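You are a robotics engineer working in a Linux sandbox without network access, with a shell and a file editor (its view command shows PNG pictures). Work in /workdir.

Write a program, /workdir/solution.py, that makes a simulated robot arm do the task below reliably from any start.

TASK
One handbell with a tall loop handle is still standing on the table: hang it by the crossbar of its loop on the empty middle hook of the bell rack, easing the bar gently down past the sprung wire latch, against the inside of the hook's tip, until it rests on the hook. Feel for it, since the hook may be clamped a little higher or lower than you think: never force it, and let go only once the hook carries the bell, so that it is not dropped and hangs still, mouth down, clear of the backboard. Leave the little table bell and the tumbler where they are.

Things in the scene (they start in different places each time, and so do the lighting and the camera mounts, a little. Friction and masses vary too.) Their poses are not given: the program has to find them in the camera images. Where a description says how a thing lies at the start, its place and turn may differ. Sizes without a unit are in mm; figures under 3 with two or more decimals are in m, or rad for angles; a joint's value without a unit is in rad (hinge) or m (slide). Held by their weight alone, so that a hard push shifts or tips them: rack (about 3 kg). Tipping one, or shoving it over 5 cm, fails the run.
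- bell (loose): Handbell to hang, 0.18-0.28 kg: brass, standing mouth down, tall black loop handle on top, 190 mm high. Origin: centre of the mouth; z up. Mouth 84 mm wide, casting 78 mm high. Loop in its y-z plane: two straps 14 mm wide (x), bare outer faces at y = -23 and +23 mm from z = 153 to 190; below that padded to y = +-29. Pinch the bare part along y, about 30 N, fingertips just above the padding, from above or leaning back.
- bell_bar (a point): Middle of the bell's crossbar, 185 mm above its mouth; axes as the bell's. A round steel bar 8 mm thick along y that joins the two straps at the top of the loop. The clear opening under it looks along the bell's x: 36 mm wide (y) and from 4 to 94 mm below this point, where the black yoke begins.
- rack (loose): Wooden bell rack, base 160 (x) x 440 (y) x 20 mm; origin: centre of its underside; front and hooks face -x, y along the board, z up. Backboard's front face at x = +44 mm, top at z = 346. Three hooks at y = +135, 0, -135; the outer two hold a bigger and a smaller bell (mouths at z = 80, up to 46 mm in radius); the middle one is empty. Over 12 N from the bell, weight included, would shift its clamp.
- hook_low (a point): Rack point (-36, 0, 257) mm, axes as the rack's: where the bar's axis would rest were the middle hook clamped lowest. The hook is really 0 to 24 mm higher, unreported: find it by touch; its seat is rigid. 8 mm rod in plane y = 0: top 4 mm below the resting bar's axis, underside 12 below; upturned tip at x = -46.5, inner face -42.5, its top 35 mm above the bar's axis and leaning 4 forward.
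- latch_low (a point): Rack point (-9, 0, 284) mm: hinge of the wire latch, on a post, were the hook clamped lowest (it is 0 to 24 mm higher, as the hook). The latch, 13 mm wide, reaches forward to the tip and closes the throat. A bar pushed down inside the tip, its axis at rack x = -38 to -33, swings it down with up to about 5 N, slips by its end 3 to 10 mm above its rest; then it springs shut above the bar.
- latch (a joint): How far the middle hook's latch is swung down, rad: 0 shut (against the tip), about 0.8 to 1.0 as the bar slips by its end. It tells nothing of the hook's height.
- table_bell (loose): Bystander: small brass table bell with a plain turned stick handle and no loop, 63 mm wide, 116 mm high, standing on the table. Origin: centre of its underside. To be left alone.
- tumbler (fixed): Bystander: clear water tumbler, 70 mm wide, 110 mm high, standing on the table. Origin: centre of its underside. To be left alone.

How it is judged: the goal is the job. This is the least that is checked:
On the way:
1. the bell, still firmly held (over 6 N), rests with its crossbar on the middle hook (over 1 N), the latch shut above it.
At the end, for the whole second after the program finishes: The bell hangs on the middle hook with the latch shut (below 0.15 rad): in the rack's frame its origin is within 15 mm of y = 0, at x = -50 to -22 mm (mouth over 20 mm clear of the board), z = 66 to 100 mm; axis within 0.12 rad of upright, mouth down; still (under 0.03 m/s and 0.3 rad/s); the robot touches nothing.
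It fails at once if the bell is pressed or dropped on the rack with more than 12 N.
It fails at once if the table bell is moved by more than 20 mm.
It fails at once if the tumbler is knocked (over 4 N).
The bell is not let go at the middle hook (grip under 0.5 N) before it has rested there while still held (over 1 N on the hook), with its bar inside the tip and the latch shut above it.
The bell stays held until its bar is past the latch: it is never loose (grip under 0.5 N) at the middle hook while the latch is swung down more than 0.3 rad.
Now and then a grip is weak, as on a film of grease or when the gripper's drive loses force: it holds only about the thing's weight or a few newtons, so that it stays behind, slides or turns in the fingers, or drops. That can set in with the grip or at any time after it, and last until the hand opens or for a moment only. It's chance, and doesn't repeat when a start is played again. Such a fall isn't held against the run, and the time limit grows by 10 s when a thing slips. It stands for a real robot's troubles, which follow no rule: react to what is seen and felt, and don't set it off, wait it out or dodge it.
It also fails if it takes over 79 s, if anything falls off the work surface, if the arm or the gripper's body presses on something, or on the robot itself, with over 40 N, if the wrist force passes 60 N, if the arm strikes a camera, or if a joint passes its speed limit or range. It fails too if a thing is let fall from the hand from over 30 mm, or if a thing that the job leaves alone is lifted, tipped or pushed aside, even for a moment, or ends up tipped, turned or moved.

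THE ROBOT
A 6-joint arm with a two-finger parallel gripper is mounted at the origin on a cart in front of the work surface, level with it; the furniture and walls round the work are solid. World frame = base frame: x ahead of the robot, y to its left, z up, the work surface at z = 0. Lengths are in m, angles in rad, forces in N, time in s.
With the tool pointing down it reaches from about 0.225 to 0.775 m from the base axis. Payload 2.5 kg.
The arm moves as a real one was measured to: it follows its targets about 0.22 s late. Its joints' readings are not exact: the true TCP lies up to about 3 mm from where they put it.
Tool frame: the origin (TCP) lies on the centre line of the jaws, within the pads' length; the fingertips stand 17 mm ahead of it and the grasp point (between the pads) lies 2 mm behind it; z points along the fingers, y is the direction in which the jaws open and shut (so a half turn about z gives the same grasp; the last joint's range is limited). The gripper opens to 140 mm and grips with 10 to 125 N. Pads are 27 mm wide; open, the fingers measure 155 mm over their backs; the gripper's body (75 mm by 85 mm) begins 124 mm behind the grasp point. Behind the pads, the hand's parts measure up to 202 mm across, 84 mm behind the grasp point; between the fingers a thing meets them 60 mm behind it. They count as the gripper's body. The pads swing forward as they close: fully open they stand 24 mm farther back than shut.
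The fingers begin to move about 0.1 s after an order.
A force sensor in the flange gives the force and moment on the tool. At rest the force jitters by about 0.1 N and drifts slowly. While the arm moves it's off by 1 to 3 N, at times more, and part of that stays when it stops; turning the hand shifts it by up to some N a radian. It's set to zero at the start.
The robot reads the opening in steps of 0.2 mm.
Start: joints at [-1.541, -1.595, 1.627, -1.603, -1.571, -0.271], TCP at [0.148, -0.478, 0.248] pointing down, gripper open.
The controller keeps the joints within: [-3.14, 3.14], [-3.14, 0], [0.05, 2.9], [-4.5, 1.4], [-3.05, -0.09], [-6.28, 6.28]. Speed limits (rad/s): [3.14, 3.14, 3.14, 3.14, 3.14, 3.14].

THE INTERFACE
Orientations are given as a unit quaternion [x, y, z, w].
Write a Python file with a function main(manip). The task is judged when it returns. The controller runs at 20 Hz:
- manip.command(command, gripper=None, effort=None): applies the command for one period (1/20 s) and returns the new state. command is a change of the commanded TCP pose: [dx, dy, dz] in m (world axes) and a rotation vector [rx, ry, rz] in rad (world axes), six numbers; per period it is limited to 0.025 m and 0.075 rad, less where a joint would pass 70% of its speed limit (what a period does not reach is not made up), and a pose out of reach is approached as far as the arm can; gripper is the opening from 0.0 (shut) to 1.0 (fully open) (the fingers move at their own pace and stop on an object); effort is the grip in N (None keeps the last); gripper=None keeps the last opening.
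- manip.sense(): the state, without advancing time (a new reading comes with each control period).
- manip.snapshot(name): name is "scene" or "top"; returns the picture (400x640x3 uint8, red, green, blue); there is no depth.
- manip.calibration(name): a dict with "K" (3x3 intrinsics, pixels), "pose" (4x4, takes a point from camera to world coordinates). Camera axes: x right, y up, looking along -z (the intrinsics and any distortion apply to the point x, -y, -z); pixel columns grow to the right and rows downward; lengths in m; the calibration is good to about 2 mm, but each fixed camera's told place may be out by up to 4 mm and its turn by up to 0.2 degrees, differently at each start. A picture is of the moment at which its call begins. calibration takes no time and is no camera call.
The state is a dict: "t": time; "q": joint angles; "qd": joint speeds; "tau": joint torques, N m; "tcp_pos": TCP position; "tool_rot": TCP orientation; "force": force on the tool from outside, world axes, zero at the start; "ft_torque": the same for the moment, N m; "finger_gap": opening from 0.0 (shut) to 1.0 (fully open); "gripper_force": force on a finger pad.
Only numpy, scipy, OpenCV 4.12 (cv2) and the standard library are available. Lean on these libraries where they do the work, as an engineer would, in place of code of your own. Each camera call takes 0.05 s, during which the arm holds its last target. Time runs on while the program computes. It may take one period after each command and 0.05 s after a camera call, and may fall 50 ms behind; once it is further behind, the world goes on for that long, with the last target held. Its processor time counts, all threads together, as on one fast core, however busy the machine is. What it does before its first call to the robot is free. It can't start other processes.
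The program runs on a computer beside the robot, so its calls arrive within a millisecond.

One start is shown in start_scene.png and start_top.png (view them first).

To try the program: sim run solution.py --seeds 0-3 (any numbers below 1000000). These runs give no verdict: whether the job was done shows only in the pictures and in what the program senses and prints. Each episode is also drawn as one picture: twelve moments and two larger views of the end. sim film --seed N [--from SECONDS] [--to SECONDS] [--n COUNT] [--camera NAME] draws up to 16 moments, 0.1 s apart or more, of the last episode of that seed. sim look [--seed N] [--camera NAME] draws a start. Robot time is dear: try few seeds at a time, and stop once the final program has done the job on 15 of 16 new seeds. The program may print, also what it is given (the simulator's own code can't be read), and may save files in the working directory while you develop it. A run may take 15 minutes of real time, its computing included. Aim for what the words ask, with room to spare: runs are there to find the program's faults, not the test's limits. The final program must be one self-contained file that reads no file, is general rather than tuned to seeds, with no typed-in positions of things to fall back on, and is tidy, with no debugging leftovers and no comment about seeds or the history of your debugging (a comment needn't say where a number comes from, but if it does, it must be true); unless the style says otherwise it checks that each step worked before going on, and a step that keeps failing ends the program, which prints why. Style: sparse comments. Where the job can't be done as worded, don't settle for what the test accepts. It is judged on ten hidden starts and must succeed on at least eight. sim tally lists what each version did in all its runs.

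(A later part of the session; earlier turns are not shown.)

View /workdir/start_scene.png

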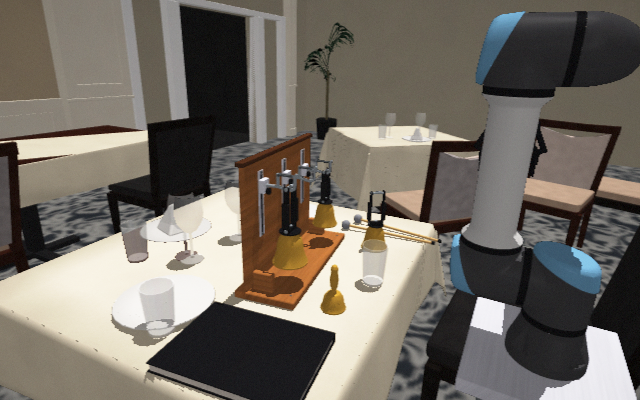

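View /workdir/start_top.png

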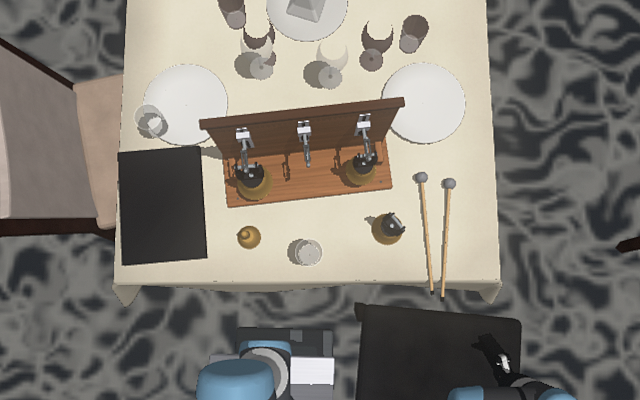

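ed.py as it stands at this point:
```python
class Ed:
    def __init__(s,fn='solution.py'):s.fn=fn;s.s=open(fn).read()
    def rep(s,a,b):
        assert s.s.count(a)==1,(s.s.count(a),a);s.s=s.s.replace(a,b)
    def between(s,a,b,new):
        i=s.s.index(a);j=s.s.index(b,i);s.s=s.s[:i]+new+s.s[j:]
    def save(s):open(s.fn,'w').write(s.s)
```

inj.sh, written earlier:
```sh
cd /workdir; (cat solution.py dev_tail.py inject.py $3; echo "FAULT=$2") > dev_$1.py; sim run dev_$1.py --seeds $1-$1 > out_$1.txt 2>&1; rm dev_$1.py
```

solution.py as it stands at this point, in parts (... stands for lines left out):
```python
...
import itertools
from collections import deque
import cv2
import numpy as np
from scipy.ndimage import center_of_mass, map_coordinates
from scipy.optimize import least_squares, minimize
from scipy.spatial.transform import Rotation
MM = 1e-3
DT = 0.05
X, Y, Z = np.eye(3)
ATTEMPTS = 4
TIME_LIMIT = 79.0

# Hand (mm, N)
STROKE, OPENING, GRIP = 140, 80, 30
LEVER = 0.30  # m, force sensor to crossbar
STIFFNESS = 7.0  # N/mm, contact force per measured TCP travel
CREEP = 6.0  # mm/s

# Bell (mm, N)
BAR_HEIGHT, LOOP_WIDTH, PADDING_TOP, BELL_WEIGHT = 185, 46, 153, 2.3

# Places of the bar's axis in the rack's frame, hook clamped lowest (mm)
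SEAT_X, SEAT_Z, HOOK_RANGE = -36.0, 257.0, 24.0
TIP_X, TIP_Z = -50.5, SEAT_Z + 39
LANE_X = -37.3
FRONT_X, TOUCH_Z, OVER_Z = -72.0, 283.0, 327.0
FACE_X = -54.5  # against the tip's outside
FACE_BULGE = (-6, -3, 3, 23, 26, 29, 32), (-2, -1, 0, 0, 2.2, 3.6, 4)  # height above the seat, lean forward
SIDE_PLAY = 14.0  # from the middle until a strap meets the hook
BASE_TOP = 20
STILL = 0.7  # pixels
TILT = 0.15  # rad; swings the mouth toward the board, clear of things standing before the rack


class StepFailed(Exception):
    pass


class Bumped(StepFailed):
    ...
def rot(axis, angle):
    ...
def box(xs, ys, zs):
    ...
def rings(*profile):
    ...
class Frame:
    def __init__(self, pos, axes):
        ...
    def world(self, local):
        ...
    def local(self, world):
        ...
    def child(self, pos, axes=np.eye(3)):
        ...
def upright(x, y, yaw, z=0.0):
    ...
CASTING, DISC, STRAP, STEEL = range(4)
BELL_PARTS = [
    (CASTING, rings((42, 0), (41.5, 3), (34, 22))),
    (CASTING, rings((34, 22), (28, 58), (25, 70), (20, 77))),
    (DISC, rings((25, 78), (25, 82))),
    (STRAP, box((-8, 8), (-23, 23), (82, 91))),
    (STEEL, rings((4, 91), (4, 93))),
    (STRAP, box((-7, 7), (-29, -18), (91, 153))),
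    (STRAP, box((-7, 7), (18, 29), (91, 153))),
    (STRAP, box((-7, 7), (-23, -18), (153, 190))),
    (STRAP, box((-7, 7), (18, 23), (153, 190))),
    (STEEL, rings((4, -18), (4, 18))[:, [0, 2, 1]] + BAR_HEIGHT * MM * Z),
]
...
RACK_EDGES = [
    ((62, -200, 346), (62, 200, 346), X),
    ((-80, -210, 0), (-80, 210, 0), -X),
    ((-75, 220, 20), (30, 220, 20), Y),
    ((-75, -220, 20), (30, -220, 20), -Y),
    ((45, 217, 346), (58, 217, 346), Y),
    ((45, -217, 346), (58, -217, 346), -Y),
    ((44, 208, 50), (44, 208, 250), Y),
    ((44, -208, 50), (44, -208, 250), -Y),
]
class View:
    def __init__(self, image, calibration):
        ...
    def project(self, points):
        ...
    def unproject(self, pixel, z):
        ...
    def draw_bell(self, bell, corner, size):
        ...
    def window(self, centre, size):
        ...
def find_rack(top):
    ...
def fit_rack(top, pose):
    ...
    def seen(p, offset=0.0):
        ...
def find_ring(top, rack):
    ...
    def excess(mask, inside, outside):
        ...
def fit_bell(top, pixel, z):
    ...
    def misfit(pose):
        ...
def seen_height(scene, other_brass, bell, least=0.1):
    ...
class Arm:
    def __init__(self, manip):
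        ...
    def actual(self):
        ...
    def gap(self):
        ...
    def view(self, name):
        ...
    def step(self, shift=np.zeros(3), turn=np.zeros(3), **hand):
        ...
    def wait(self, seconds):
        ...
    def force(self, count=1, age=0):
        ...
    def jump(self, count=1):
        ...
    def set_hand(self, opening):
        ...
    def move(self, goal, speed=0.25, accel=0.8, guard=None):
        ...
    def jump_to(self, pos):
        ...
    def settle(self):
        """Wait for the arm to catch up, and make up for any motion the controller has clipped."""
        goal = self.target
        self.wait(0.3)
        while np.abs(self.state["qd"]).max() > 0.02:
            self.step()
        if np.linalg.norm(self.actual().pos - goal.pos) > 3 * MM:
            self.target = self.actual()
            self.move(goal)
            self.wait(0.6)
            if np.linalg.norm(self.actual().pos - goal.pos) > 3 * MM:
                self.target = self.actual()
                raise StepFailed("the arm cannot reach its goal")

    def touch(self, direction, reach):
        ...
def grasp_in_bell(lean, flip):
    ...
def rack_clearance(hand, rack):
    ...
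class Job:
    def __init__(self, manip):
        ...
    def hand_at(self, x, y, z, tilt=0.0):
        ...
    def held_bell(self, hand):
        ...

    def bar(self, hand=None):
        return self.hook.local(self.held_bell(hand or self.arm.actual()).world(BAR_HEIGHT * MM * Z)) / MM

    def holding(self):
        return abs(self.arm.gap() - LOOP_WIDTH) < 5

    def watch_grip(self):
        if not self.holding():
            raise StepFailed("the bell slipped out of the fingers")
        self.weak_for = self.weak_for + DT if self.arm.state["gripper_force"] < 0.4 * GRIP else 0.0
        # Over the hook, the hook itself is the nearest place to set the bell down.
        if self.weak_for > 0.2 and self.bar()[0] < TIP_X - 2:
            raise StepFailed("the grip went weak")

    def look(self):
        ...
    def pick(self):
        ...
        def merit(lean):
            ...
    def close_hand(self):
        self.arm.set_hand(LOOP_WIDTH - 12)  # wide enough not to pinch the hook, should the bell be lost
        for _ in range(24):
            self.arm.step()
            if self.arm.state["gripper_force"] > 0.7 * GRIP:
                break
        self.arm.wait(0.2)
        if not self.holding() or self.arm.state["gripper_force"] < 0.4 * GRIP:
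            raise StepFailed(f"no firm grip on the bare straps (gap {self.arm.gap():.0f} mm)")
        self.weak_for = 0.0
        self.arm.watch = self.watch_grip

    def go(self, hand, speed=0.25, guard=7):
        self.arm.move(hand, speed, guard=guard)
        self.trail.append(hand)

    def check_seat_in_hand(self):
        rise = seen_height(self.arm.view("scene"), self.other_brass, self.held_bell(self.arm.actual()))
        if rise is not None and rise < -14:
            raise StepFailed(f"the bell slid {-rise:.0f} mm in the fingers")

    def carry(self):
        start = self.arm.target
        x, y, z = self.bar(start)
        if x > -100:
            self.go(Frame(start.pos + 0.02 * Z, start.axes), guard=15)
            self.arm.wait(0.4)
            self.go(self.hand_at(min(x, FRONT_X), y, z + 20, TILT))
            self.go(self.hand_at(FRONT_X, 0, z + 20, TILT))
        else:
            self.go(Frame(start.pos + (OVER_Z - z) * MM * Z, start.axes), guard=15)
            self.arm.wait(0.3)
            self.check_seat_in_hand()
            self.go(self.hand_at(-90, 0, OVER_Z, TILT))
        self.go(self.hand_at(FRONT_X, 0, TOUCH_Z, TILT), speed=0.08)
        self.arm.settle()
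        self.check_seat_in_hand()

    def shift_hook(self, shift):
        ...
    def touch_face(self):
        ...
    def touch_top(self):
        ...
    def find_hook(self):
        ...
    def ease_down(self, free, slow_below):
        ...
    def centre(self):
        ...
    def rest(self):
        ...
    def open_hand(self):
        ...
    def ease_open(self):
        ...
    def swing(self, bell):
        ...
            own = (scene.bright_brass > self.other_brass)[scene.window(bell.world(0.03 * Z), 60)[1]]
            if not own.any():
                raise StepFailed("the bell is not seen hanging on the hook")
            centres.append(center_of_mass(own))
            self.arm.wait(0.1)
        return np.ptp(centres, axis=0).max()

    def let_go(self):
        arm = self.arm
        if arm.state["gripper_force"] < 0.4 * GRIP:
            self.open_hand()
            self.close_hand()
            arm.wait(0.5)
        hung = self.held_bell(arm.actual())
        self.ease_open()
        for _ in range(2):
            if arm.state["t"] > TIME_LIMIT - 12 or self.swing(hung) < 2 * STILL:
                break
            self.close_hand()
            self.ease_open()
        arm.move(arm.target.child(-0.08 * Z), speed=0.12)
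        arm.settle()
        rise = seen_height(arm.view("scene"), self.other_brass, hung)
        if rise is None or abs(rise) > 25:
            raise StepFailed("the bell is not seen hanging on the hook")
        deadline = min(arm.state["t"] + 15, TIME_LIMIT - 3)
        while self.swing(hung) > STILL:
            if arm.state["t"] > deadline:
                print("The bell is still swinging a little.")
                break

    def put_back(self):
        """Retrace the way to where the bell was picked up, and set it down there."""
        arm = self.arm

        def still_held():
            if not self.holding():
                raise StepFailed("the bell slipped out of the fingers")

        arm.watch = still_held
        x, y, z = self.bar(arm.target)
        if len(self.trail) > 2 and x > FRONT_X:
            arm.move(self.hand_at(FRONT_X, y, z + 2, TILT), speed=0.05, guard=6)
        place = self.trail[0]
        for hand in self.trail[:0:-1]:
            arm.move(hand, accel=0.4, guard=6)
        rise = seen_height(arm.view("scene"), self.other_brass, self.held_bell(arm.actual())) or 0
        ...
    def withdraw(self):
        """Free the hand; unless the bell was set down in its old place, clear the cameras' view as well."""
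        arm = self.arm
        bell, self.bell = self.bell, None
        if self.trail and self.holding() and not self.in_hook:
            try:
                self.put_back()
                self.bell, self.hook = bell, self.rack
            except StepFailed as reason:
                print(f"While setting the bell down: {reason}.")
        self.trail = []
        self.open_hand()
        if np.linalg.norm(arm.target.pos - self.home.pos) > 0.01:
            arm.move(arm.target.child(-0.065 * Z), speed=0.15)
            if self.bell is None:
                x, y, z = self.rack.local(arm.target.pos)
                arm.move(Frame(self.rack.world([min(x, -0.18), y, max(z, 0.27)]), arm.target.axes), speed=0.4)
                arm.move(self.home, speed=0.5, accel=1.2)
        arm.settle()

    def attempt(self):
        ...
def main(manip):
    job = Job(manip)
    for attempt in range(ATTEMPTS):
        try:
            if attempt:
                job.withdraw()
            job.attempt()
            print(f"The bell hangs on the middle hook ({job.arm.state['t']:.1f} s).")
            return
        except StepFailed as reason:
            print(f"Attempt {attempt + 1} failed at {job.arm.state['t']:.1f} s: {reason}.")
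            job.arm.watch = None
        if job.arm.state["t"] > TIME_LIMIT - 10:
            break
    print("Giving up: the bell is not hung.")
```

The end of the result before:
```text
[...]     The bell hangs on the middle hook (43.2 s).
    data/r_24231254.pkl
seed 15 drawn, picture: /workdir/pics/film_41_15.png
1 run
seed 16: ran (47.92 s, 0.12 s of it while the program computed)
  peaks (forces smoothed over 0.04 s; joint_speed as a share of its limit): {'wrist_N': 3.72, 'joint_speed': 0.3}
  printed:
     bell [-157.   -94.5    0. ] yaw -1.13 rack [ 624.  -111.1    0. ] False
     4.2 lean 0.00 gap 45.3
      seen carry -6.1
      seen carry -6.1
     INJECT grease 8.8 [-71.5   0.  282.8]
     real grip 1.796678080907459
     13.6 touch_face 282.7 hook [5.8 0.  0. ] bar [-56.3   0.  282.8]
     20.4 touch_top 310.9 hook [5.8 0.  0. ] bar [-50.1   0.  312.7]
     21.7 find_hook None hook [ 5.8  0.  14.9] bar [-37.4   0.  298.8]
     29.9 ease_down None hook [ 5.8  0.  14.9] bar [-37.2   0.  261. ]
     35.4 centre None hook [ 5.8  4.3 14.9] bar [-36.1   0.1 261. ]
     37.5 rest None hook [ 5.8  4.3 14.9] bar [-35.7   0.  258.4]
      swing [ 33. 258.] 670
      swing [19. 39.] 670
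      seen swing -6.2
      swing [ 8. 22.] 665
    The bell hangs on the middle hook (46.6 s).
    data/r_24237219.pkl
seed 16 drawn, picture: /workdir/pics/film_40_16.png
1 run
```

```bash
cd /workdir; python3 - <<'E'
from ed import *
e=Ed()
e.rep('''        while np.abs(self.state["qd"]).max() > 0.02:
            self.step()
''','''        for _ in range(20):
            if np.abs(self.state["qd"]).max() < 0.02:
                break
            self.step()
''')
e.rep('''    def let_go(self):
        arm = self.arm
''','''    def let_go(self):
        arm = self.arm
        self.trail = []
''')
e.rep('''    def watch_grip(self):
        if not self.holding():
            raise StepFailed("the bell slipped out of the fingers")
''','''    def carrying(self):
        return bool(self.trail) and self.holding()

    def watch_loss(self):
        if not self.holding():
            raise StepFailed("the bell slipped out of the fingers")

    def watch_grip(self):
        self.watch_loss()
''')
e.rep('''
        def still_held():
            if not self.holding():
                raise StepFailed("the bell slipped out of the fingers")

        arm.watch = still_held
''','''        arm.watch = self.watch_loss
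''')
e.rep("if self.trail and self.holding() and not self.in_hook:","if self.carrying():")
e.rep('''        if job.arm.state["t"] > TIME_LIMIT - 10:
            break
''','''        if job.arm.state["t"] > TIME_LIMIT - 10 or (job.in_hook and job.carrying()):
            break
''')
e.s=e.s.replace("check_seat_in_hand","check_slide").replace("0.4 * GRIP","WEAK_GRIP")
e.rep("STROKE, OPENING, GRIP = 140, 80, 30","STROKE, OPENING, GRIP, WEAK_GRIP = 140, 80, 30, 12")
e.rep("TIP_X, TIP_Z = -50.5, SEAT_Z + 39\nLANE_X = -37.3\n","TIP_X, TIP_Z = -50.5, SEAT_Z + 39  # on top of the tip\nLANE_X = -37.3  # going down inside the tip\n")
e.rep("SEAT_X, SEAT_Z, HOOK_RANGE = -36.0, 257.0, 24.0","SEAT_X, SEAT_Z = -36.0, 257.0")
e.rep("BASE_TOP = 20\nSTILL = 0.7  # pixels\n","\nBASE_TOP = 20  # mm\nSTILL = 0.7  # pixels of swing\n")
e.save()
E
sed -n '1,45p;225,700p' solution.py
```

```bash
cd /workdir; sim run solution.py --seeds 100-107
```

```text
"""Hang the handbell on the rack's middle hook: cameras for the rough places, touch for the hook."""
import itertools
from collections import deque

import cv2
import numpy as np
from scipy.ndimage import center_of_mass, map_coordinates
from scipy.optimize import least_squares, minimize
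from scipy.spatial.transform import Rotation

MM = 1e-3
DT = 0.05
X, Y, Z = np.eye(3)
ATTEMPTS = 4
TIME_LIMIT = 79.0

# Hand (mm, N)
STROKE, OPENING, GRIP, WEAK_GRIP = 140, 80, 30, 12
LEVER = 0.30  # m, force sensor to crossbar
STIFFNESS = 7.0  # N/mm, contact force per measured TCP travel
CREEP = 6.0  # mm/s

# Bell (mm, N)
BAR_HEIGHT, LOOP_WIDTH, PADDING_TOP, BELL_WEIGHT = 185, 46, 153, 2.3

# Places of the bar's axis in the rack's frame, hook clamped lowest (mm)
SEAT_X, SEAT_Z = -36.0, 257.0
TIP_X, TIP_Z = -50.5, SEAT_Z + 39  # on top of the tip
LANE_X = -37.3  # going down inside the tip
FRONT_X, TOUCH_Z, OVER_Z = -72.0, 283.0, 327.0
FACE_X = -54.5  # against the tip's outside
FACE_BULGE = (-6, -3, 3, 23, 26, 29, 32), (-2, -1, 0, 0, 2.2, 3.6, 4)  # height above the seat, lean forward
SIDE_PLAY = 14.0  # from the middle until a strap meets the hook

BASE_TOP = 20  # mm
STILL = 0.7  # pixels of swing
TILT = 0.15  # rad; swings the mouth toward the board, clear of things standing before the rack


class StepFailed(Exception):
    pass


class Bumped(StepFailed):
    pass

def seen_height(scene, other_brass, bell, least=0.1):
    """How far (mm) above the expected pose the casting is seen from the side; None if it is not there."""
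    size, margin = 90, np.array([8, 25])
    corner, window = scene.window(bell.world(0.04 * Z), size + 2 * margin[1])
    corner = corner + margin[1]
    casting = np.ascontiguousarray(scene.draw_bell(bell, corner, size)[..., CASTING])
    evidence = np.where(scene.bright_brass, 1.0 - other_brass, -1.0).astype(np.float32)[window]
    side = margin[1] - margin[0]
    _, best, _, shift = cv2.minMaxLoc(cv2.matchTemplate(evidence[:, side:-side], casting, cv2.TM_CCORR))
    if best < least * casting.sum():
        return None
    pixels_per_mm = scene.project(bell.pos + MM * Z)[1] - scene.project(bell.pos)[1]
    return (shift[1] - margin[1]) / pixels_per_mm


# ---------------------------------------------------------------- arm

class Arm:
    def __init__(self, manip):
        self.manip = manip
        self.state = manip.sense()
        self.target = self.actual()
        self.forces = deque([np.zeros(3)] * 20, maxlen=20)
        self.watch = None

    def actual(self):
        return Frame(self.state["tcp_pos"], Rotation.from_quat(self.state["tool_rot"]).as_matrix())

    def gap(self):
        return self.state["finger_gap"] * STROKE

    def view(self, name):
        return View(self.manip.snapshot(name), self.manip.calibration(name))

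    def step(self, shift=np.zeros(3), turn=np.zeros(3), **hand):
        self.state = self.manip.command([*shift, *turn], **hand)
        self.target = Frame(self.target.pos + shift, Rotation.from_rotvec(turn).as_matrix() @ self.target.axes)
        # Across the tool, the moment gives the force at the fingers with far less noise than the force reading.
        axes = self.actual().axes
        force, moment = self.state["force"] @ axes, self.state["ft_torque"] @ axes
        self.forces.append(axes @ [moment[1] / LEVER, -moment[0] / LEVER, force[2]])
        if self.watch:
            self.watch()

    def wait(self, seconds):
        for _ in range(round(seconds / DT)):
            self.step()

    def force(self, count=1, age=0):
        return np.mean(list(self.forces)[::-1][age:age + count], axis=0)

    def jump(self, count=1):
        return self.force(count) - self.force(5, age=6)

    def set_hand(self, opening):
        self.step(gripper=opening / STROKE, effort=GRIP)

    def move(self, goal, speed=0.25, accel=0.8, guard=None):
        shift = goal.pos - self.target.pos
        turn = Rotation.from_matrix(goal.axes @ self.target.axes.T).as_rotvec()
        length, angle = np.linalg.norm(shift), np.linalg.norm(turn)
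        duration = max(1.57 * length / speed, np.sqrt(5 * length / accel), 1.3 * angle, np.sqrt(1.5 * angle), 0.1)
        for share in np.diff(0.5 - 0.5 * np.cos(np.linspace(0, np.pi, int(duration / DT) + 2))):
            self.step(shift * share, turn * share)
            if guard and np.linalg.norm(self.jump(2)) > guard:
                self.jump_to(self.actual().pos - 3 * MM * shift / max(length, MM))
                self.wait(0.5)
                raise Bumped("bumped into something")

    def jump_to(self, pos):
        while (length := np.linalg.norm(pos - self.target.pos)) > 1e-6:
            self.step((pos - self.target.pos) * min(1, 0.02 / length))

    def settle(self):
        """Wait for the arm to catch up, and make up for any motion the controller has clipped."""
        goal = self.target
        self.wait(0.3)
        for _ in range(20):
            if np.abs(self.state["qd"]).max() < 0.02:
                break
            self.step()
        if np.linalg.norm(self.actual().pos - goal.pos) > 3 * MM:
            self.target = self.actual()
            self.move(goal)
            self.wait(0.6)
            if np.linalg.norm(self.actual().pos - goal.pos) > 3 * MM:
                self.target = self.actual()
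                raise StepFailed("the arm cannot reach its goal")

    def touch(self, direction, reach):
        """Creep to a light contact and back off; returns the hand's pose at contact, or None."""
        start = self.target.pos
        while (self.target.pos - start) @ direction < reach * MM:
            self.step(direction * CREEP * MM * DT)
            if -self.jump() @ direction > 1.5:
                self.step(-direction * 0.9 * MM)
                self.wait(0.35)
                loaded, pressed = self.force(4), self.actual()
                self.step(-direction * 2.5 * MM)
                self.wait(0.45)
                force = (self.force(4) - loaded) @ direction
                if force > 1.0:
                    return Frame(pressed.pos - direction * force / STIFFNESS * MM, pressed.axes)
        return None


# ---------------------------------------------------------------- job

def grasp_in_bell(lean, flip):
    """Hand's pose in the bell's frame: pads on the bare straps, lowest corner just above the padding."""
    height = PADDING_TOP + 4 + 17 * np.cos(lean) + 11 * np.sin(lean)
    return Frame(height * MM * Z, rot(Y, -lean) @ rot(X, np.pi) @ rot(Z, np.pi * flip))


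def rack_clearance(hand, rack):
    """Distance from the open hand to the rack's board, hooks and hung bells."""
    parts = [box((38,), range(-210, 211, 20), range(20, 347, 20))]
    for y in (-135, 0, 135):
        parts += [box((-52,), (y,), range(245, 317, 10)), box(range(-50, 44, 10), (y,), (245, 280, 310))]
        if y:
            parts += [box((-43,), (y - 29, y, y + 29), range(160, 285, 15)),
                      rings((46, 80), (33, 130), (28, 165)) + np.array([SEAT_X, y, 0]) * MM]
    points = hand.local(rack.world(np.vstack(parts))) / MM
    points[:, :2] = np.abs(points[:, :2])
    blocks = [((0, 40, -60), (14, 58, 17)), ((0, 0, -126), (20, 86, -60)), ((0, 0, -400), (43, 66, -126))]
    return min(np.linalg.norm(points - np.clip(points, low, high), axis=1).min() for low, high in blocks)


class Job:
    def __init__(self, manip):
        self.arm = Arm(manip)
        self.home = self.arm.actual()
        self.other_brass = None
        self.rack = self.bell = self.grasp = self.hook = None
        self.trail = []
        self.in_hook = False
        self.weak_for = 0.0

    def hand_at(self, x, y, z, tilt=0.0):
        """Hand's pose that puts the bar at this place (mm) in the hook's frame."""
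        bar = self.hook.child(np.array([x, y, z]) * MM, rot(Y, -tilt))
        return bar.child(self.grasp.pos - BAR_HEIGHT * MM * Z, self.grasp.axes)

    def held_bell(self, hand):
        axes = hand.axes @ self.grasp.axes.T
        return Frame(hand.pos - axes @ self.grasp.pos, axes)

    def bar(self, hand=None):
        return self.hook.local(self.held_bell(hand or self.arm.actual()).world(BAR_HEIGHT * MM * Z)) / MM

    def holding(self):
        return abs(self.arm.gap() - LOOP_WIDTH) < 5

    def carrying(self):
        return bool(self.trail) and self.holding()

    def watch_loss(self):
        if not self.holding():
            raise StepFailed("the bell slipped out of the fingers")

    def watch_grip(self):
        self.watch_loss()
        self.weak_for = self.weak_for + DT if self.arm.state["gripper_force"] < WEAK_GRIP else 0.0
        # Over the hook, the hook itself is the nearest place to set the bell down.
        if self.weak_for > 0.2 and self.bar()[0] < TIP_X - 2:
            raise StepFailed("the grip went weak")

    def look(self):
        top, scene = self.arm.view("top"), self.arm.view("scene")
        self.rack = self.hook = find_rack(top)
        self.in_hook = False
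        if self.other_brass is not None:
            hung = self.rack.child(np.array([SEAT_X, 0, 100]) * MM)
            rise = seen_height(scene, self.other_brass, hung, least=0.25)
            if rise is not None and rise > -42:
                self.in_hook = True
                self.bell = hung.child((rise + 4) * MM * Z)
                return
        pixel = find_ring(top, self.rack)
        x, y, _ = self.rack.local(top.unproject(pixel, 0.05)) / MM
        on_base = x > -82 and abs(y) < 220
        self.bell = fit_bell(top, pixel, on_base * BASE_TOP * MM)
        if self.bell.axes[:, 0] @ self.rack.axes[:, 0] < 0:
            self.bell = self.bell.child(np.zeros(3), rot(Z, np.pi))
        if self.other_brass is None:
            corner, window = scene.window(self.bell.world(0.04 * Z), 100)
            own = cv2.dilate(scene.draw_bell(self.bell, corner, 100)[..., CASTING], np.ones((7, 7))) > 0
            self.other_brass = cv2.dilate(scene.bright_brass.astype(np.uint8), np.ones((3, 3)))
            self.other_brass[window][own] = 0

    def pick(self):
        """Grip the loop, leaning back only as far as the rack makes necessary; returns the empty hand's force."""
        arm = self.arm
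        flip = self.bell.axes[:, 0] @ arm.target.axes[:, 0] < -0.5

        def merit(lean):
            grasp = grasp_in_bell(lean, flip)
            return min(rack_clearance(self.bell.child(grasp.pos, grasp.axes), self.rack), 12) - 5 * lean

        self.grasp = grasp_in_bell(0 if self.in_hook else max((0, 0.4, 0.6, 0.8, 1.0), key=merit), flip)
        hand = self.bell.child(self.grasp.pos, self.grasp.axes)
        above = hand.child(-0.065 * Z)
        arm.set_hand(OPENING)
        if self.rack.local(hand.pos)[0] > -0.13:
            arm.move(Frame(above.pos - 0.11 * self.rack.axes[:, 0] + 0.02 * Z, above.axes), speed=0.45)
        arm.move(above, speed=0.45)
        arm.settle()
        arm.move(hand, speed=0.09, guard=8)
        arm.settle()
        empty = arm.force(3)
        self.close_hand()
        self.trail = [hand]
        return empty

    def close_hand(self):
        self.arm.set_hand(LOOP_WIDTH - 12)  # wide enough not to pinch the hook, should the bell be lost
        for _ in range(24):
            self.arm.step()
            if self.arm.state["gripper_force"] > 0.7 * GRIP:
                break
        self.arm.wait(0.2)
        if not self.holding() or self.arm.state["gripper_force"] < WEAK_GRIP:
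            raise StepFailed(f"no firm grip on the bare straps (gap {self.arm.gap():.0f} mm)")
        self.weak_for = 0.0
        self.arm.watch = self.watch_grip

    def go(self, hand, speed=0.25, guard=7):
        self.arm.move(hand, speed, guard=guard)
        self.trail.append(hand)

    def check_slide(self):
        rise = seen_height(self.arm.view("scene"), self.other_brass, self.held_bell(self.arm.actual()))
        if rise is not None and rise < -14:
            raise StepFailed(f"the bell slid {-rise:.0f} mm in the fingers")

    def carry(self):
        start = self.arm.target
        x, y, z = self.bar(start)
        if x > -100:
            self.go(Frame(start.pos + 0.02 * Z, start.axes), guard=15)
            self.arm.wait(0.4)
            self.go(self.hand_at(min(x, FRONT_X), y, z + 20, TILT))
            self.go(self.hand_at(FRONT_X, 0, z + 20, TILT))
        else:
            self.go(Frame(start.pos + (OVER_Z - z) * MM * Z, start.axes), guard=15)
            self.arm.wait(0.3)
            self.check_slide()
            self.go(self.hand_at(-90, 0, OVER_Z, TILT))
        self.go(self.hand_at(FRONT_X, 0, TOUCH_Z, TILT), speed=0.08)
        self.arm.settle()
        self.check_slide()

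    def shift_hook(self, shift):
        self.hook = self.hook.child(shift * MM)

    def touch_face(self):
        """Touch the outside of the tip with the bar; returns the bar's height there."""
        self.arm.wait(0.2)
        contact = self.arm.touch(self.hook.axes[:, 0], 36)
        if contact is None:
            raise StepFailed("the hook's tip was not felt")
        x, _, z = self.bar(contact)
        self.shift_hook((x - FACE_X) * X)
        return z

    def touch_top(self):
        """Pass the bar over the tip and touch its top; returns the bar's height there."""
        for z in OVER_Z + np.array([0, 12, 24]):
            self.arm.move(self.hand_at(-64, 0, self.bar(self.arm.target)[2], TILT))
            self.arm.move(self.hand_at(-63, 0, z), speed=0.1, guard=6)
            self.arm.settle()
            try:
                self.arm.move(self.hand_at(TIP_X + 0.5, 0, z), speed=0.016, guard=2.5)
            except Bumped:
                continue
            self.arm.wait(0.3)
            contact = self.arm.touch(-Z, z - TIP_Z + 8)
            if contact:
                return self.bar(contact)[2]
            break
        raise StepFailed("the top of the hook's tip was not felt")

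    def find_hook(self):
        face_z = self.touch_face()
        rise = self.touch_top() - TIP_Z
        height = face_z - rise - SEAT_Z
        self.shift_hook(np.array([np.interp(height, *FACE_BULGE), 0, rise]))
        if height < -4:
            self.arm.move(self.hand_at(-64, 0, TIP_Z + 3))
            self.arm.move(self.hand_at(-62, 0, SEAT_Z + 15, TILT), speed=0.08, guard=6)
            self.arm.settle()
            self.touch_face()
            self.arm.move(self.hand_at(-64, 0, SEAT_Z + 15, TILT))
            self.arm.move(self.hand_at(-63, 0, TIP_Z + 4), speed=0.1, guard=6)
        self.arm.move(self.hand_at(LANE_X, 0, TIP_Z + 3), speed=0.025, guard=4)
        self.in_hook = True
        self.arm.wait(0.5)

    def ease_down(self, free, slow_below):
        """Lower the bar inside the tip until it meets the seat, then lift it a little: the latch must be off it."""
        arm, forward = self.arm, self.hook.axes[:, 0]
        lane = LANE_X
        for _ in range(4):
            while True:
                push, _, lift = (arm.force() - free) @ self.hook.axes
                x, _, z = self.bar(arm.target)
                if lift > 4 and (z < SEAT_Z + 5 or arm.jump()[2] > 2.2) or np.hypot(push, lift) > 7.5:
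                    break
                if z < SEAT_Z - 12:
                    raise StepFailed("the hook's seat was not felt")
                lane += 0.04 * max(push - 1.0, 0)
                speed = CREEP * (0.5 if z < slow_below else 1.0)
                arm.step((np.clip(lane - x, -0.2, 0.2) * forward - speed * DT * Z) * MM)
            stop = self.bar()[2]
            arm.step(3.5 * MM * Z)
            arm.wait(0.6)
            if np.linalg.norm(arm.force(4) - free) < 1.7 and stop < TIP_Z - 8:
                return
            lane -= 0.7 * (push < 0)
        raise StepFailed("the bar does not pass the latch")

    def centre(self):
        """Touch the hook with one strap, then put the middle of the bar over the seat, so that the bell hangs plumb."""
        z = self.bar(self.arm.target)[2]
        self.arm.move(self.hand_at(SEAT_X, 0, z))
        contact = self.arm.touch(self.hook.axes[:, 1], 2 * SIDE_PLAY)
        if contact is None:
            raise StepFailed("the side of the hook was not felt")
        self.shift_hook((self.bar(contact)[1] - SIDE_PLAY) * Y)
        self.arm.move(self.hand_at(SEAT_X, 0, z), speed=0.03)
        self.arm.wait(0.5)

    def rest(self):
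        """Load the hook with a little more than the bell's weight."""
        arm = self.arm
        free = arm.force(4)
        for _ in range(100):
            push, _, lift = (arm.force(2) - free) @ self.hook.axes
            if lift > 2.5:
                arm.wait(0.5)
                if (arm.force(5) - free)[2] > 2.2:
                    return
            arm.step((0.02 * push * self.hook.axes[:, 0] - 0.1 * Z) * MM)
        raise StepFailed("the hook does not take the bell's weight")

    def open_hand(self):
        self.arm.watch = None
        self.arm.set_hand(OPENING)
        for _ in range(30):
            self.arm.step()
            if self.arm.gap() > OPENING - 4:
                return
        raise StepFailed("the hand does not open")

    def ease_open(self):
        """Loosen the grip slowly, so that the pads' friction lets the bell creep to plumb without a swing."""
        self.arm.watch = None
        loose = 0
        for opening in self.arm.gap() + np.arange(0.8, 4, 0.05):
            self.arm.set_hand(opening)
            loose += self.arm.state["gripper_force"] < 0.1
            if loose > 4:
                break
        self.open_hand()

    def swing(self, bell):
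        """Travel, in pixels, of the casting's image over one period of its swing."""
        centres = []
        for _ in range(6):
            scene = self.arm.view("scene")
            own = (scene.bright_brass > self.other_brass)[scene.window(bell.world(0.03 * Z), 60)[1]]
            if not own.any():
                raise StepFailed("the bell is not seen hanging on the hook")
            centres.append(center_of_mass(own))
            self.arm.wait(0.1)
        return np.ptp(centres, axis=0).max()

    def let_go(self):
        arm = self.arm
        self.trail = []
        if arm.state["gripper_force"] < WEAK_GRIP:
            self.open_hand()
            self.close_hand()
            arm.wait(0.5)
        hung = self.held_bell(arm.actual())
        self.ease_open()
        for _ in range(2):
            if arm.state["t"] > TIME_LIMIT - 12 or self.swing(hung) < 2 * STILL:
                break
            self.close_hand()
            self.ease_open()
        arm.move(arm.target.child(-0.08 * Z), speed=0.12)
        arm.settle()
        rise = seen_height(arm.view("scene"), self.other_brass, hung)
        if rise is None or abs(rise) > 25:
            raise StepFailed("the bell is not seen hanging on the hook")
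        deadline = min(arm.state["t"] + 15, TIME_LIMIT - 3)
        while self.swing(hung) > STILL:
            if arm.state["t"] > deadline:
                print("The bell is still swinging a little.")
                break

    def put_back(self):
        """Retrace the way to where the bell was picked up, and set it down there."""
        arm = self.arm
        arm.watch = self.watch_loss
        x, y, z = self.bar(arm.target)
        if len(self.trail) > 2 and x > FRONT_X:
            arm.move(self.hand_at(FRONT_X, y, z + 2, TILT), speed=0.05, guard=6)
        place = self.trail[0]
        for hand in self.trail[:0:-1]:
            arm.move(hand, accel=0.4, guard=6)
        rise = seen_height(arm.view("scene"), self.other_brass, self.held_bell(arm.actual())) or 0
        height = min(10 - min(rise, 0), (arm.target.pos - place.pos)[2] / MM)
        arm.move(Frame(place.pos + height * MM * Z, place.axes), speed=0.12, accel=0.4, guard=5)
        arm.settle()
        if arm.touch(-Z, height + 8) is None:
            raise StepFailed("the ground was not felt")
        arm.step(-2 * MM * Z)
        arm.wait(0.3)

    def withdraw(self):
        """Free the hand; unless the bell was set down in its old place, clear the cameras' view as well."""
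        arm = self.arm
        bell, self.bell = self.bell, None
        if self.carrying():
            try:
                self.put_back()
                self.bell, self.hook = bell, self.rack
            except StepFailed as reason:
                print(f"While setting the bell down: {reason}.")
        self.trail = []
        self.open_hand()
        if np.linalg.norm(arm.target.pos - self.home.pos) > 0.01:
            arm.move(arm.target.child(-0.065 * Z), speed=0.15)
            if self.bell is None:
                x, y, z = self.rack.local(arm.target.pos)
                arm.move(Frame(self.rack.world([min(x, -0.18), y, max(z, 0.27)]), arm.target.axes), speed=0.4)
                arm.move(self.home, speed=0.5, accel=1.2)
        arm.settle()

    def attempt(self):
        if self.bell is None:
            self.look()
        empty = self.pick()
        if self.in_hook:
            # A slip has left the bar on the seat or on the latch: allow for the latch's height.
            self.shift_hook((self.bar()[2] - SEAT_Z - 28) * Z)
            self.arm.step(2 * MM * Z)
            self.arm.wait(0.6)
            self.ease_down(empty - BELL_WEIGHT * Z, slow_below=TIP_Z)
        else:
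            self.carry()
            self.find_hook()
            self.ease_down(self.arm.force(5), slow_below=SEAT_Z + 5)
        self.centre()
        self.rest()
        self.let_go()


def main(manip):
    job = Job(manip)
    for attempt in range(ATTEMPTS):
        try:
            if attempt:
                job.withdraw()
            job.attempt()
            print(f"The bell hangs on the middle hook ({job.arm.state['t']:.1f} s).")
            return
        except StepFailed as reason:
            print(f"Attempt {attempt + 1} failed at {job.arm.state['t']:.1f} s: {reason}.")
            job.arm.watch = None
        if job.arm.state["t"] > TIME_LIMIT - 10 or (job.in_hook and job.carrying()):
            break
    print("Giving up: the bell is not hung.")
```

```text
seed 100: ran (46.36 s, 0.11 s of it while the program computed)
  peaks (forces smoothed over 0.04 s; joint_speed as a share of its limit): {'wrist_N': 6.05, 'joint_speed': 0.22}
  printed:
    The bell hangs on the middle hook (45.1 s).
seed 101: ran (42.63 s, 0.12 s of it while the program computed)
  peaks (forces smoothed over 0.04 s; joint_speed as a share of its limit): {'wrist_N': 5.93, 'joint_speed': 0.26}
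  printed:
    The bell hangs on the middle hook (41.3 s).
seed 102: ran (45.82 s, 0.12 s of it while the program computed)
  peaks (forces smoothed over 0.04 s; joint_speed as a share of its limit): {'wrist_N': 5.87, 'joint_speed': 0.32}
  printed:
    The bell hangs on the middle hook (44.5 s).
seed 103: ran (43.62 s, 0.12 s of it while the program computed)
  peaks (forces smoothed over 0.04 s; joint_speed as a share of its limit): {'wrist_N': 5.89, 'joint_speed': 0.46}
  printed:
    The bell hangs on the middle hook (42.3 s).
seed 104: ran (45.27 s, 0.12 s of it while the program computed)
  peaks (forces smoothed over 0.04 s; joint_speed as a share of its limit): {'wrist_N': 6.06, 'joint_speed': 0.56}
  printed:
    The bell hangs on the middle hook (44.0 s).
seed 105: ran (44.96 s, 0.11 s of it while the program computed)
  peaks (forces smoothed over 0.04 s; joint_speed as a share of its limit): {'wrist_N': 6.07, 'joint_speed': 0.59}
  printed:
    The bell hangs on the middle hook (43.7 s).
seed 106: ran (46.51 s, 0.11 s of it while the program computed)
  peaks (forces smoothed over 0.04 s; joint_speed as a share of its limit): {'wrist_N': 6.0, 'joint_speed': 0.29}
  printed:
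    The bell hangs on the middle hook (45.2 s).
seed 107: ran (45.92 s, 0.12 s of it while the program computed)
  peaks (forces smoothed over 0.04 s; joint_speed as a share of its limit): {'wrist_N': 5.53, 'joint_speed': 0.38}
  printed:
    The bell hangs on the middle hook (44.6 s).
seed 100 drawn, picture: /workdir/pics/film_49_100.png
seed 101 drawn, picture: /workdir/pics/film_49_101.png
seed 102 drawn, picture: /workdir/pics/film_49_102.png
seed 103 drawn, picture: /workdir/pics/film_49_103.png
seed 104 drawn, picture: /workdir/pics/film_49_104.png
seed 105 drawn, picture: /workdir/pics/film_49_105.png
seed 106 drawn, picture: /workdir/pics/film_49_106.png
seed 107 drawn, picture: /workdir/pics/film_49_107.png
8 run
```

```bash
cd /workdir; python3 - <<'E'
from ed import *
e=Ed()
e.rep("        self.watch = None\n\n    def actual","        self.grips = deque([0.0], maxlen=4)\n        self.watch = None\n\n    def actual")
e.rep("        if self.watch:\n","        self.grips.append(self.state[\"gripper_force\"])\n        if self.watch:\n")
e.rep("return abs(self.arm.gap() - LOOP_WIDTH) < 5","return abs(self.arm.gap() - LOOP_WIDTH) < 5 and max(self.arm.grips) > 0.2")
e.rep('''        bell, self.bell = self.bell, None
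        if self.carrying():
            try:
                self.put_back()
                self.bell, self.hook = bell, self.rack
            except StepFailed as reason:
                print(f"While setting the bell down: {reason}.")
''','''        if self.carrying():
            self.put_back()
            self.hook = self.rack
        else:
            self.bell = None
''')
e.rep("        if height < -4:\n","        if height < -4:  # the bar met the hook's bend: touch again higher up\n")
e.rep("ATTEMPTS = 4","ATTEMPTS = 5")
e.save()
E
bash inj.sh 18 "('carry',2.0,'weak',8)"; cat out_18.txt
```

```text
seed 18: ran (57.27 s, 0.12 s of it while the program computed)
  peaks (forces smoothed over 0.04 s; joint_speed as a share of its limit): {'wrist_N': 9.01, 'joint_speed': 0.5}
  printed:
     bell [-170.8  122.8    0. ] yaw 1.36 rack [648.  -99.4   0. ] False
     4.8 lean 0.00 gap 45.1
      seen carry -0.0
     INJECT weak 6.8 [-156.5  101.1  326.8]
    Attempt 1 failed at 7.1 s: the grip went weak.
      seen put_back -0.0
     17.1 lean 0.00 gap 45.1
      seen carry -0.0
      seen carry -3.1
     26.6 touch_face 282.6 hook [4.2 0.  0. ] bar [-56.    0.  282.7]
     33.5 touch_top 310.4 hook [4.2 0.  0. ] bar [-50.1   0.  311.7]
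     34.9 find_hook None hook [ 4.2  0.  14.4] bar [-37.4   0.  298.7]
     43.6 ease_down None hook [ 4.2  0.  14.4] bar [-37.4   0.  259.4]
     48.0 centre None hook [ 4.2 -3.1 14.4] bar [-36.1   0.1 259.5]
     50.1 rest None hook [ 4.2 -3.1 14.4] bar [-36.   -0.  256.7]
      swing [10.  5.] 639
      seen swing -3.1
      swing [12.  6.] 651
    The bell hangs on the middle hook (56.0 s).
    data/r_24489546.pkl
seed 18 drawn, picture: /workdir/pics/film_50_18.png
1 run
```

```bash
cd /workdir; sim run solution.py --seeds 200-215 > final.txt; grep -v "drawn\|printed" final.txt | sed 's/(forces.*limit)//'; sim tally | tail -8; python3 - <<'E'
import cv2,glob,numpy as np
T=[]
for s in range(200,216):
    im=cv2.imread(glob.glob('/workdir/pics/film_*_%d.png'%s)[0])[800:1050,750:1000]
    im=cv2.resize(im,None,fx=1.7,fy=1.7,interpolation=2);cv2.putText(im,str(s),(5,20),0,.7,(0,255,255),2);T.append(im)
cv2.imwrite('z1.png',np.vstack([np.hstack(T[i:i+4]) for i in range(0,16,4)]))
E
```

View /workdir/z1.png

```text
seed 200: ran (43.83 s, 0.12 s of it while the program computed)
  peaks : {'wrist_N': 5.6, 'joint_speed': 0.49}
    The bell hangs on the middle hook (42.5 s).
seed 201: ran (42.23 s, 0.12 s of it while the program computed)
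  peaks : {'wrist_N': 3.73, 'joint_speed': 0.26}
    The bell hangs on the middle hook (40.9 s).
seed 202: ran (44.97 s, 0.12 s of it while the program computed)
  peaks : {'wrist_N': 6.04, 'joint_speed': 0.28}
    The bell hangs on the middle hook (43.7 s).
seed 203: ran (43.97 s, 0.12 s of it while the program computed)
  peaks : {'wrist_N': 5.9, 'joint_speed': 0.31}
    The bell hangs on the middle hook (42.7 s).
seed 204: ran (46.72 s, 0.12 s of it while the program computed)
  peaks : {'wrist_N': 5.77, 'joint_speed': 0.41}
    The bell hangs on the middle hook (45.4 s).
seed 205: ran (44.52 s, 0.12 s of it while the program computed)
  peaks : {'wrist_N': 5.86, 'joint_speed': 0.27}
    The bell hangs on the middle hook (43.2 s).
seed 206: ran (44.73 s, 0.12 s of it while the program computed)
  peaks : {'wrist_N': 5.84, 'joint_speed': 0.44}
    The bell hangs on the middle hook (43.4 s).
seed 207: ran (43.37 s, 0.12 s of it while the program computed)
  peaks : {'wrist_N': 5.61, 'joint_speed': 0.26}
    The bell hangs on the middle hook (42.1 s).
seed 208: ran (47.82 s, 0.12 s of it while the program computed)
  peaks : {'wrist_N': 6.1, 'joint_speed': 0.46}
    The bell hangs on the middle hook (46.5 s).
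seed 209: ran (53.63 s, 0.23 s of it while the program computed)
  peaks : {'wrist_N': 3.86, 'joint_speed': 0.6}
    Attempt 1 failed at 4.5 s: the grip went weak.
    Attempt 2 failed at 4.8 s: the bell slipped out of the fingers.
    The bell hangs on the middle hook (52.3 s).
seed 210: ran (44.47 s, 0.12 s of it while the program computed)
  peaks : {'wrist_N': 5.88, 'joint_speed': 0.29}
    The bell hangs on the middle hook (43.2 s).
seed 211: ran (45.67 s, 0.12 s of it while the program computed)
  peaks : {'wrist_N': 5.97, 'joint_speed': 0.5}
    The bell hangs on the middle hook (44.4 s).
seed 212: ran (45.62 s, 0.12 s of it while the program computed)
  peaks : {'wrist_N': 6.08, 'joint_speed': 0.44}
    The bell hangs on the middle hook (44.3 s).
seed 213: ran (44.27 s, 0.12 s of it while the program computed)
  peaks : {'wrist_N': 5.71, 'joint_speed': 0.54}
    The bell hangs on the middle hook (43.0 s).
seed 214: ran (44.37 s, 0.12 s of it while the program computed)
  peaks : {'wrist_N': 5.81, 'joint_speed': 0.35}
    The bell hangs on the middle hook (43.1 s).
seed 215: ran (45.22 s, 0.12 s of it while the program computed)
  peaks : {'wrist_N': 5.87, 'joint_speed': 0.38}
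    The bell hangs on the middle hook (43.9 s).
16 run
version 18, dev_16.py: 1 runs, on seeds 16; peak wrist force 6 N, highest fall 0 mm, largest shift of a thing to be left alone 0 mm
version 19, dev_15.py: 1 runs, on seeds 15; peak wrist force 6 N, highest fall 0 mm, largest shift of a thing to be left alone 0 mm
version 20, dev_17.py: 1 runs, on seeds 17; peak wrist force 7 N, highest fall 0 mm, largest shift of a thing to be left alone 0 mm
version 21, dev_15.py: 1 runs, on seeds 15; peak wrist force 6 N, highest fall 0 mm, largest shift of a thing to be left alone 0 mm
version 22, dev_16.py: 1 runs, on seeds 16; peak wrist force 4 N, highest fall 0 mm, largest shift of a thing to be left alone 0 mm
version 23, solution.py: 8 runs, on seeds 100-107; peak wrist force 6 N, highest fall 0 mm, largest shift of a thing to be left alone 0 mm
version 24, dev_18.py: 1 runs, on seeds 18; peak wrist force 9 N, highest fall 0 mm, largest shift of a thing to be left alone 0 mm
version 25, solution.py as it stands: 16 runs, on seeds 200-215; peak wrist force 6 N, highest fall 0 mm, largest shift of a thing to be left alone 0 mm
```

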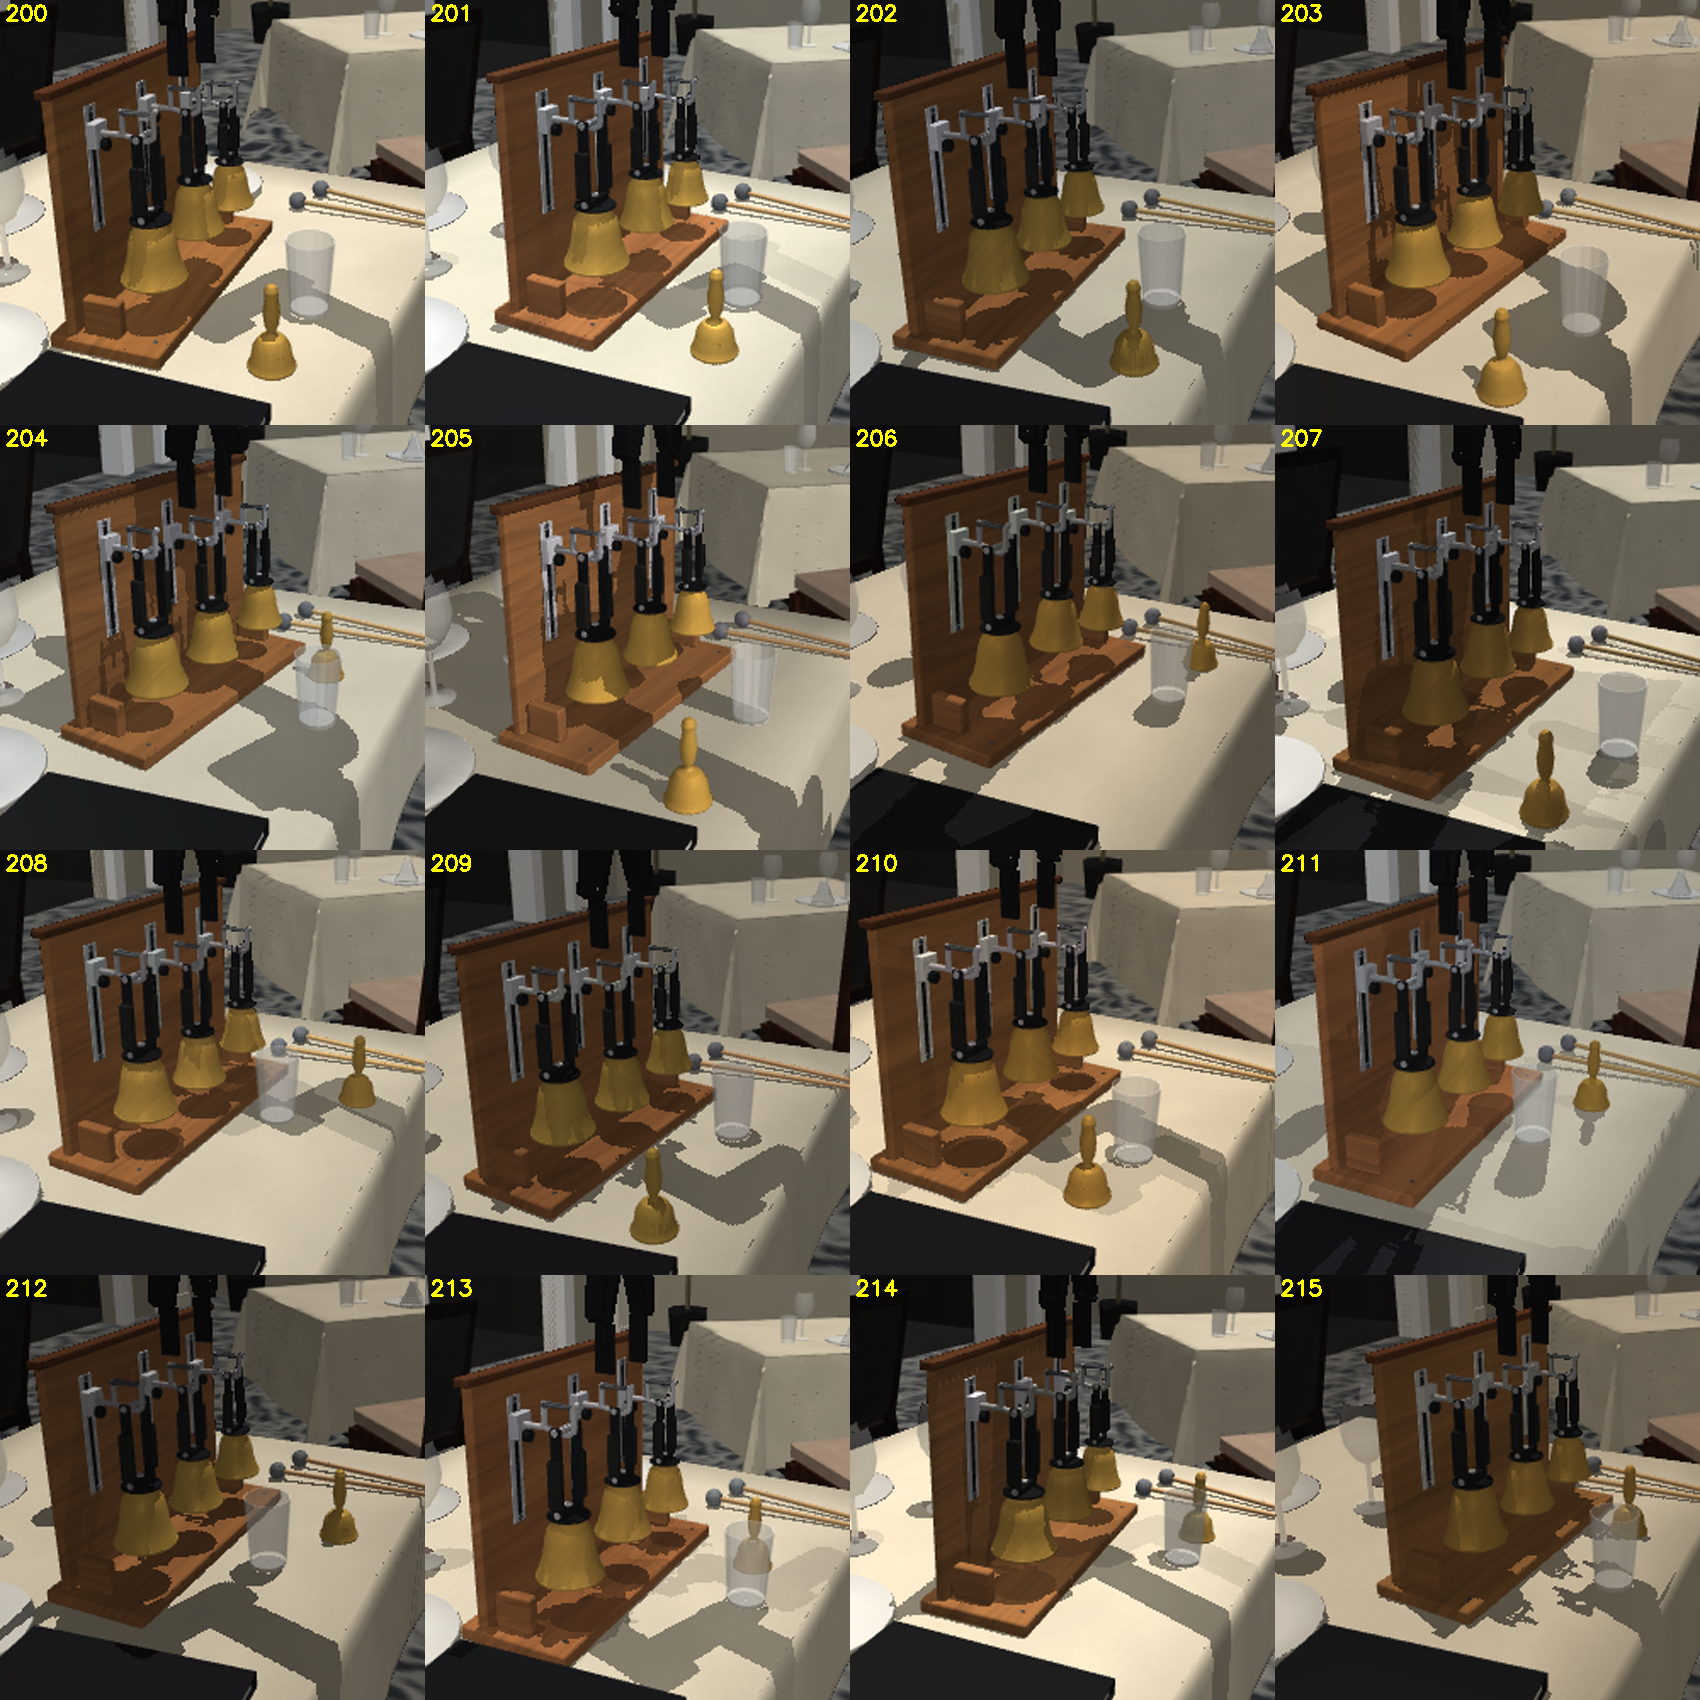

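```bash
cd /workdir; sim film --seed 209 --from 3.9 --to 5.6 --n 12 --camera scene; sim tally | head -20; mkdir -p dev; mv data *.txt *.npy *.sh m_*.png z?.png dev/; for f in *.py; do [ $f != solution.py ] && mv $f dev/; done; rm -rf __pycache__; ls; cp "$(ls -t pics/*209*|head -1)" dev/f209.png
```

View /workdir/dev/f209.png

```text
picture: /workdir/pics/part_0_209.png
versions 1-13: 32 runs
version 14, dev_12.py: 1 runs, on seeds 12; peak wrist force 6 N, highest fall 0 mm, largest shift of a thing to be left alone 0 mm
version 15, dev_10.py: 1 runs, on seeds 10; peak wrist force 6 N, highest fall 4 mm, largest shift of a thing to be left alone 0 mm
version 16, dev_14.py: 1 runs, on seeds 14; peak wrist force 6 N, highest fall 33 mm, largest shift of a thing to be left alone 0 mm
version 17, dev_13.py: 1 runs, on seeds 13; peak wrist force 8 N, highest fall 0 mm, largest shift of a thing to be left alone 0 mm
version 18, dev_16.py: 1 runs, on seeds 16; peak wrist force 6 N, highest fall 0 mm, largest shift of a thing to be left alone 0 mm
version 19, dev_15.py: 1 runs, on seeds 15; peak wrist force 6 N, highest fall 0 mm, largest shift of a thing to be left alone 0 mm
version 20, dev_17.py: 1 runs, on seeds 17; peak wrist force 7 N, highest fall 0 mm, largest shift of a thing to be left alone 0 mm
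version 21, dev_15.py: 1 runs, on seeds 15; peak wrist force 6 N, highest fall 0 mm, largest shift of a thing to be left alone 0 mm
version 22, dev_16.py: 1 runs, on seeds 16; peak wrist force 4 N, highest fall 0 mm, largest shift of a thing to be left alone 0 mm
version 23, solution.py: 8 runs, on seeds 100-107; peak wrist force 6 N, highest fall 0 mm, largest shift of a thing to be left alone 0 mm
version 24, dev_18.py: 1 runs, on seeds 18; peak wrist force 9 N, highest fall 0 mm, largest shift of a thing to be left alone 0 mm
version 25, solution.py as it stands: 16 runs, on seeds 200-215; peak wrist force 6 N, highest fall 0 mm, largest shift of a thing to be left alone 0 mm
dev
pics
solution.py
start_scene.png
start_top.png
```

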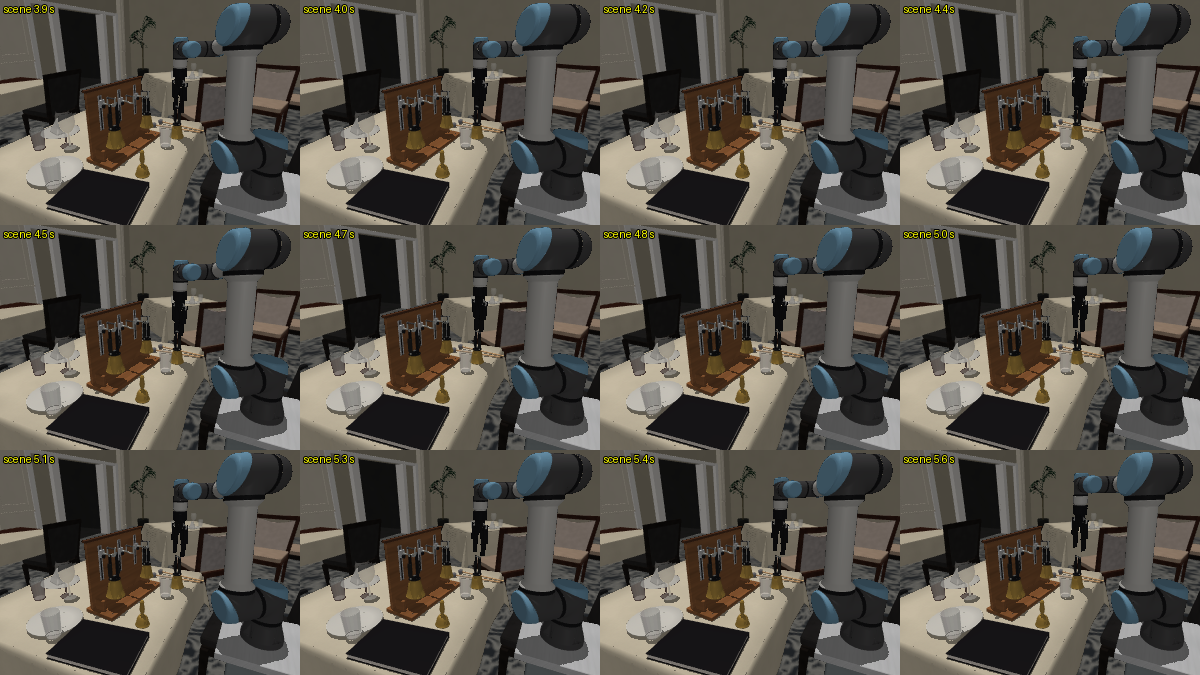

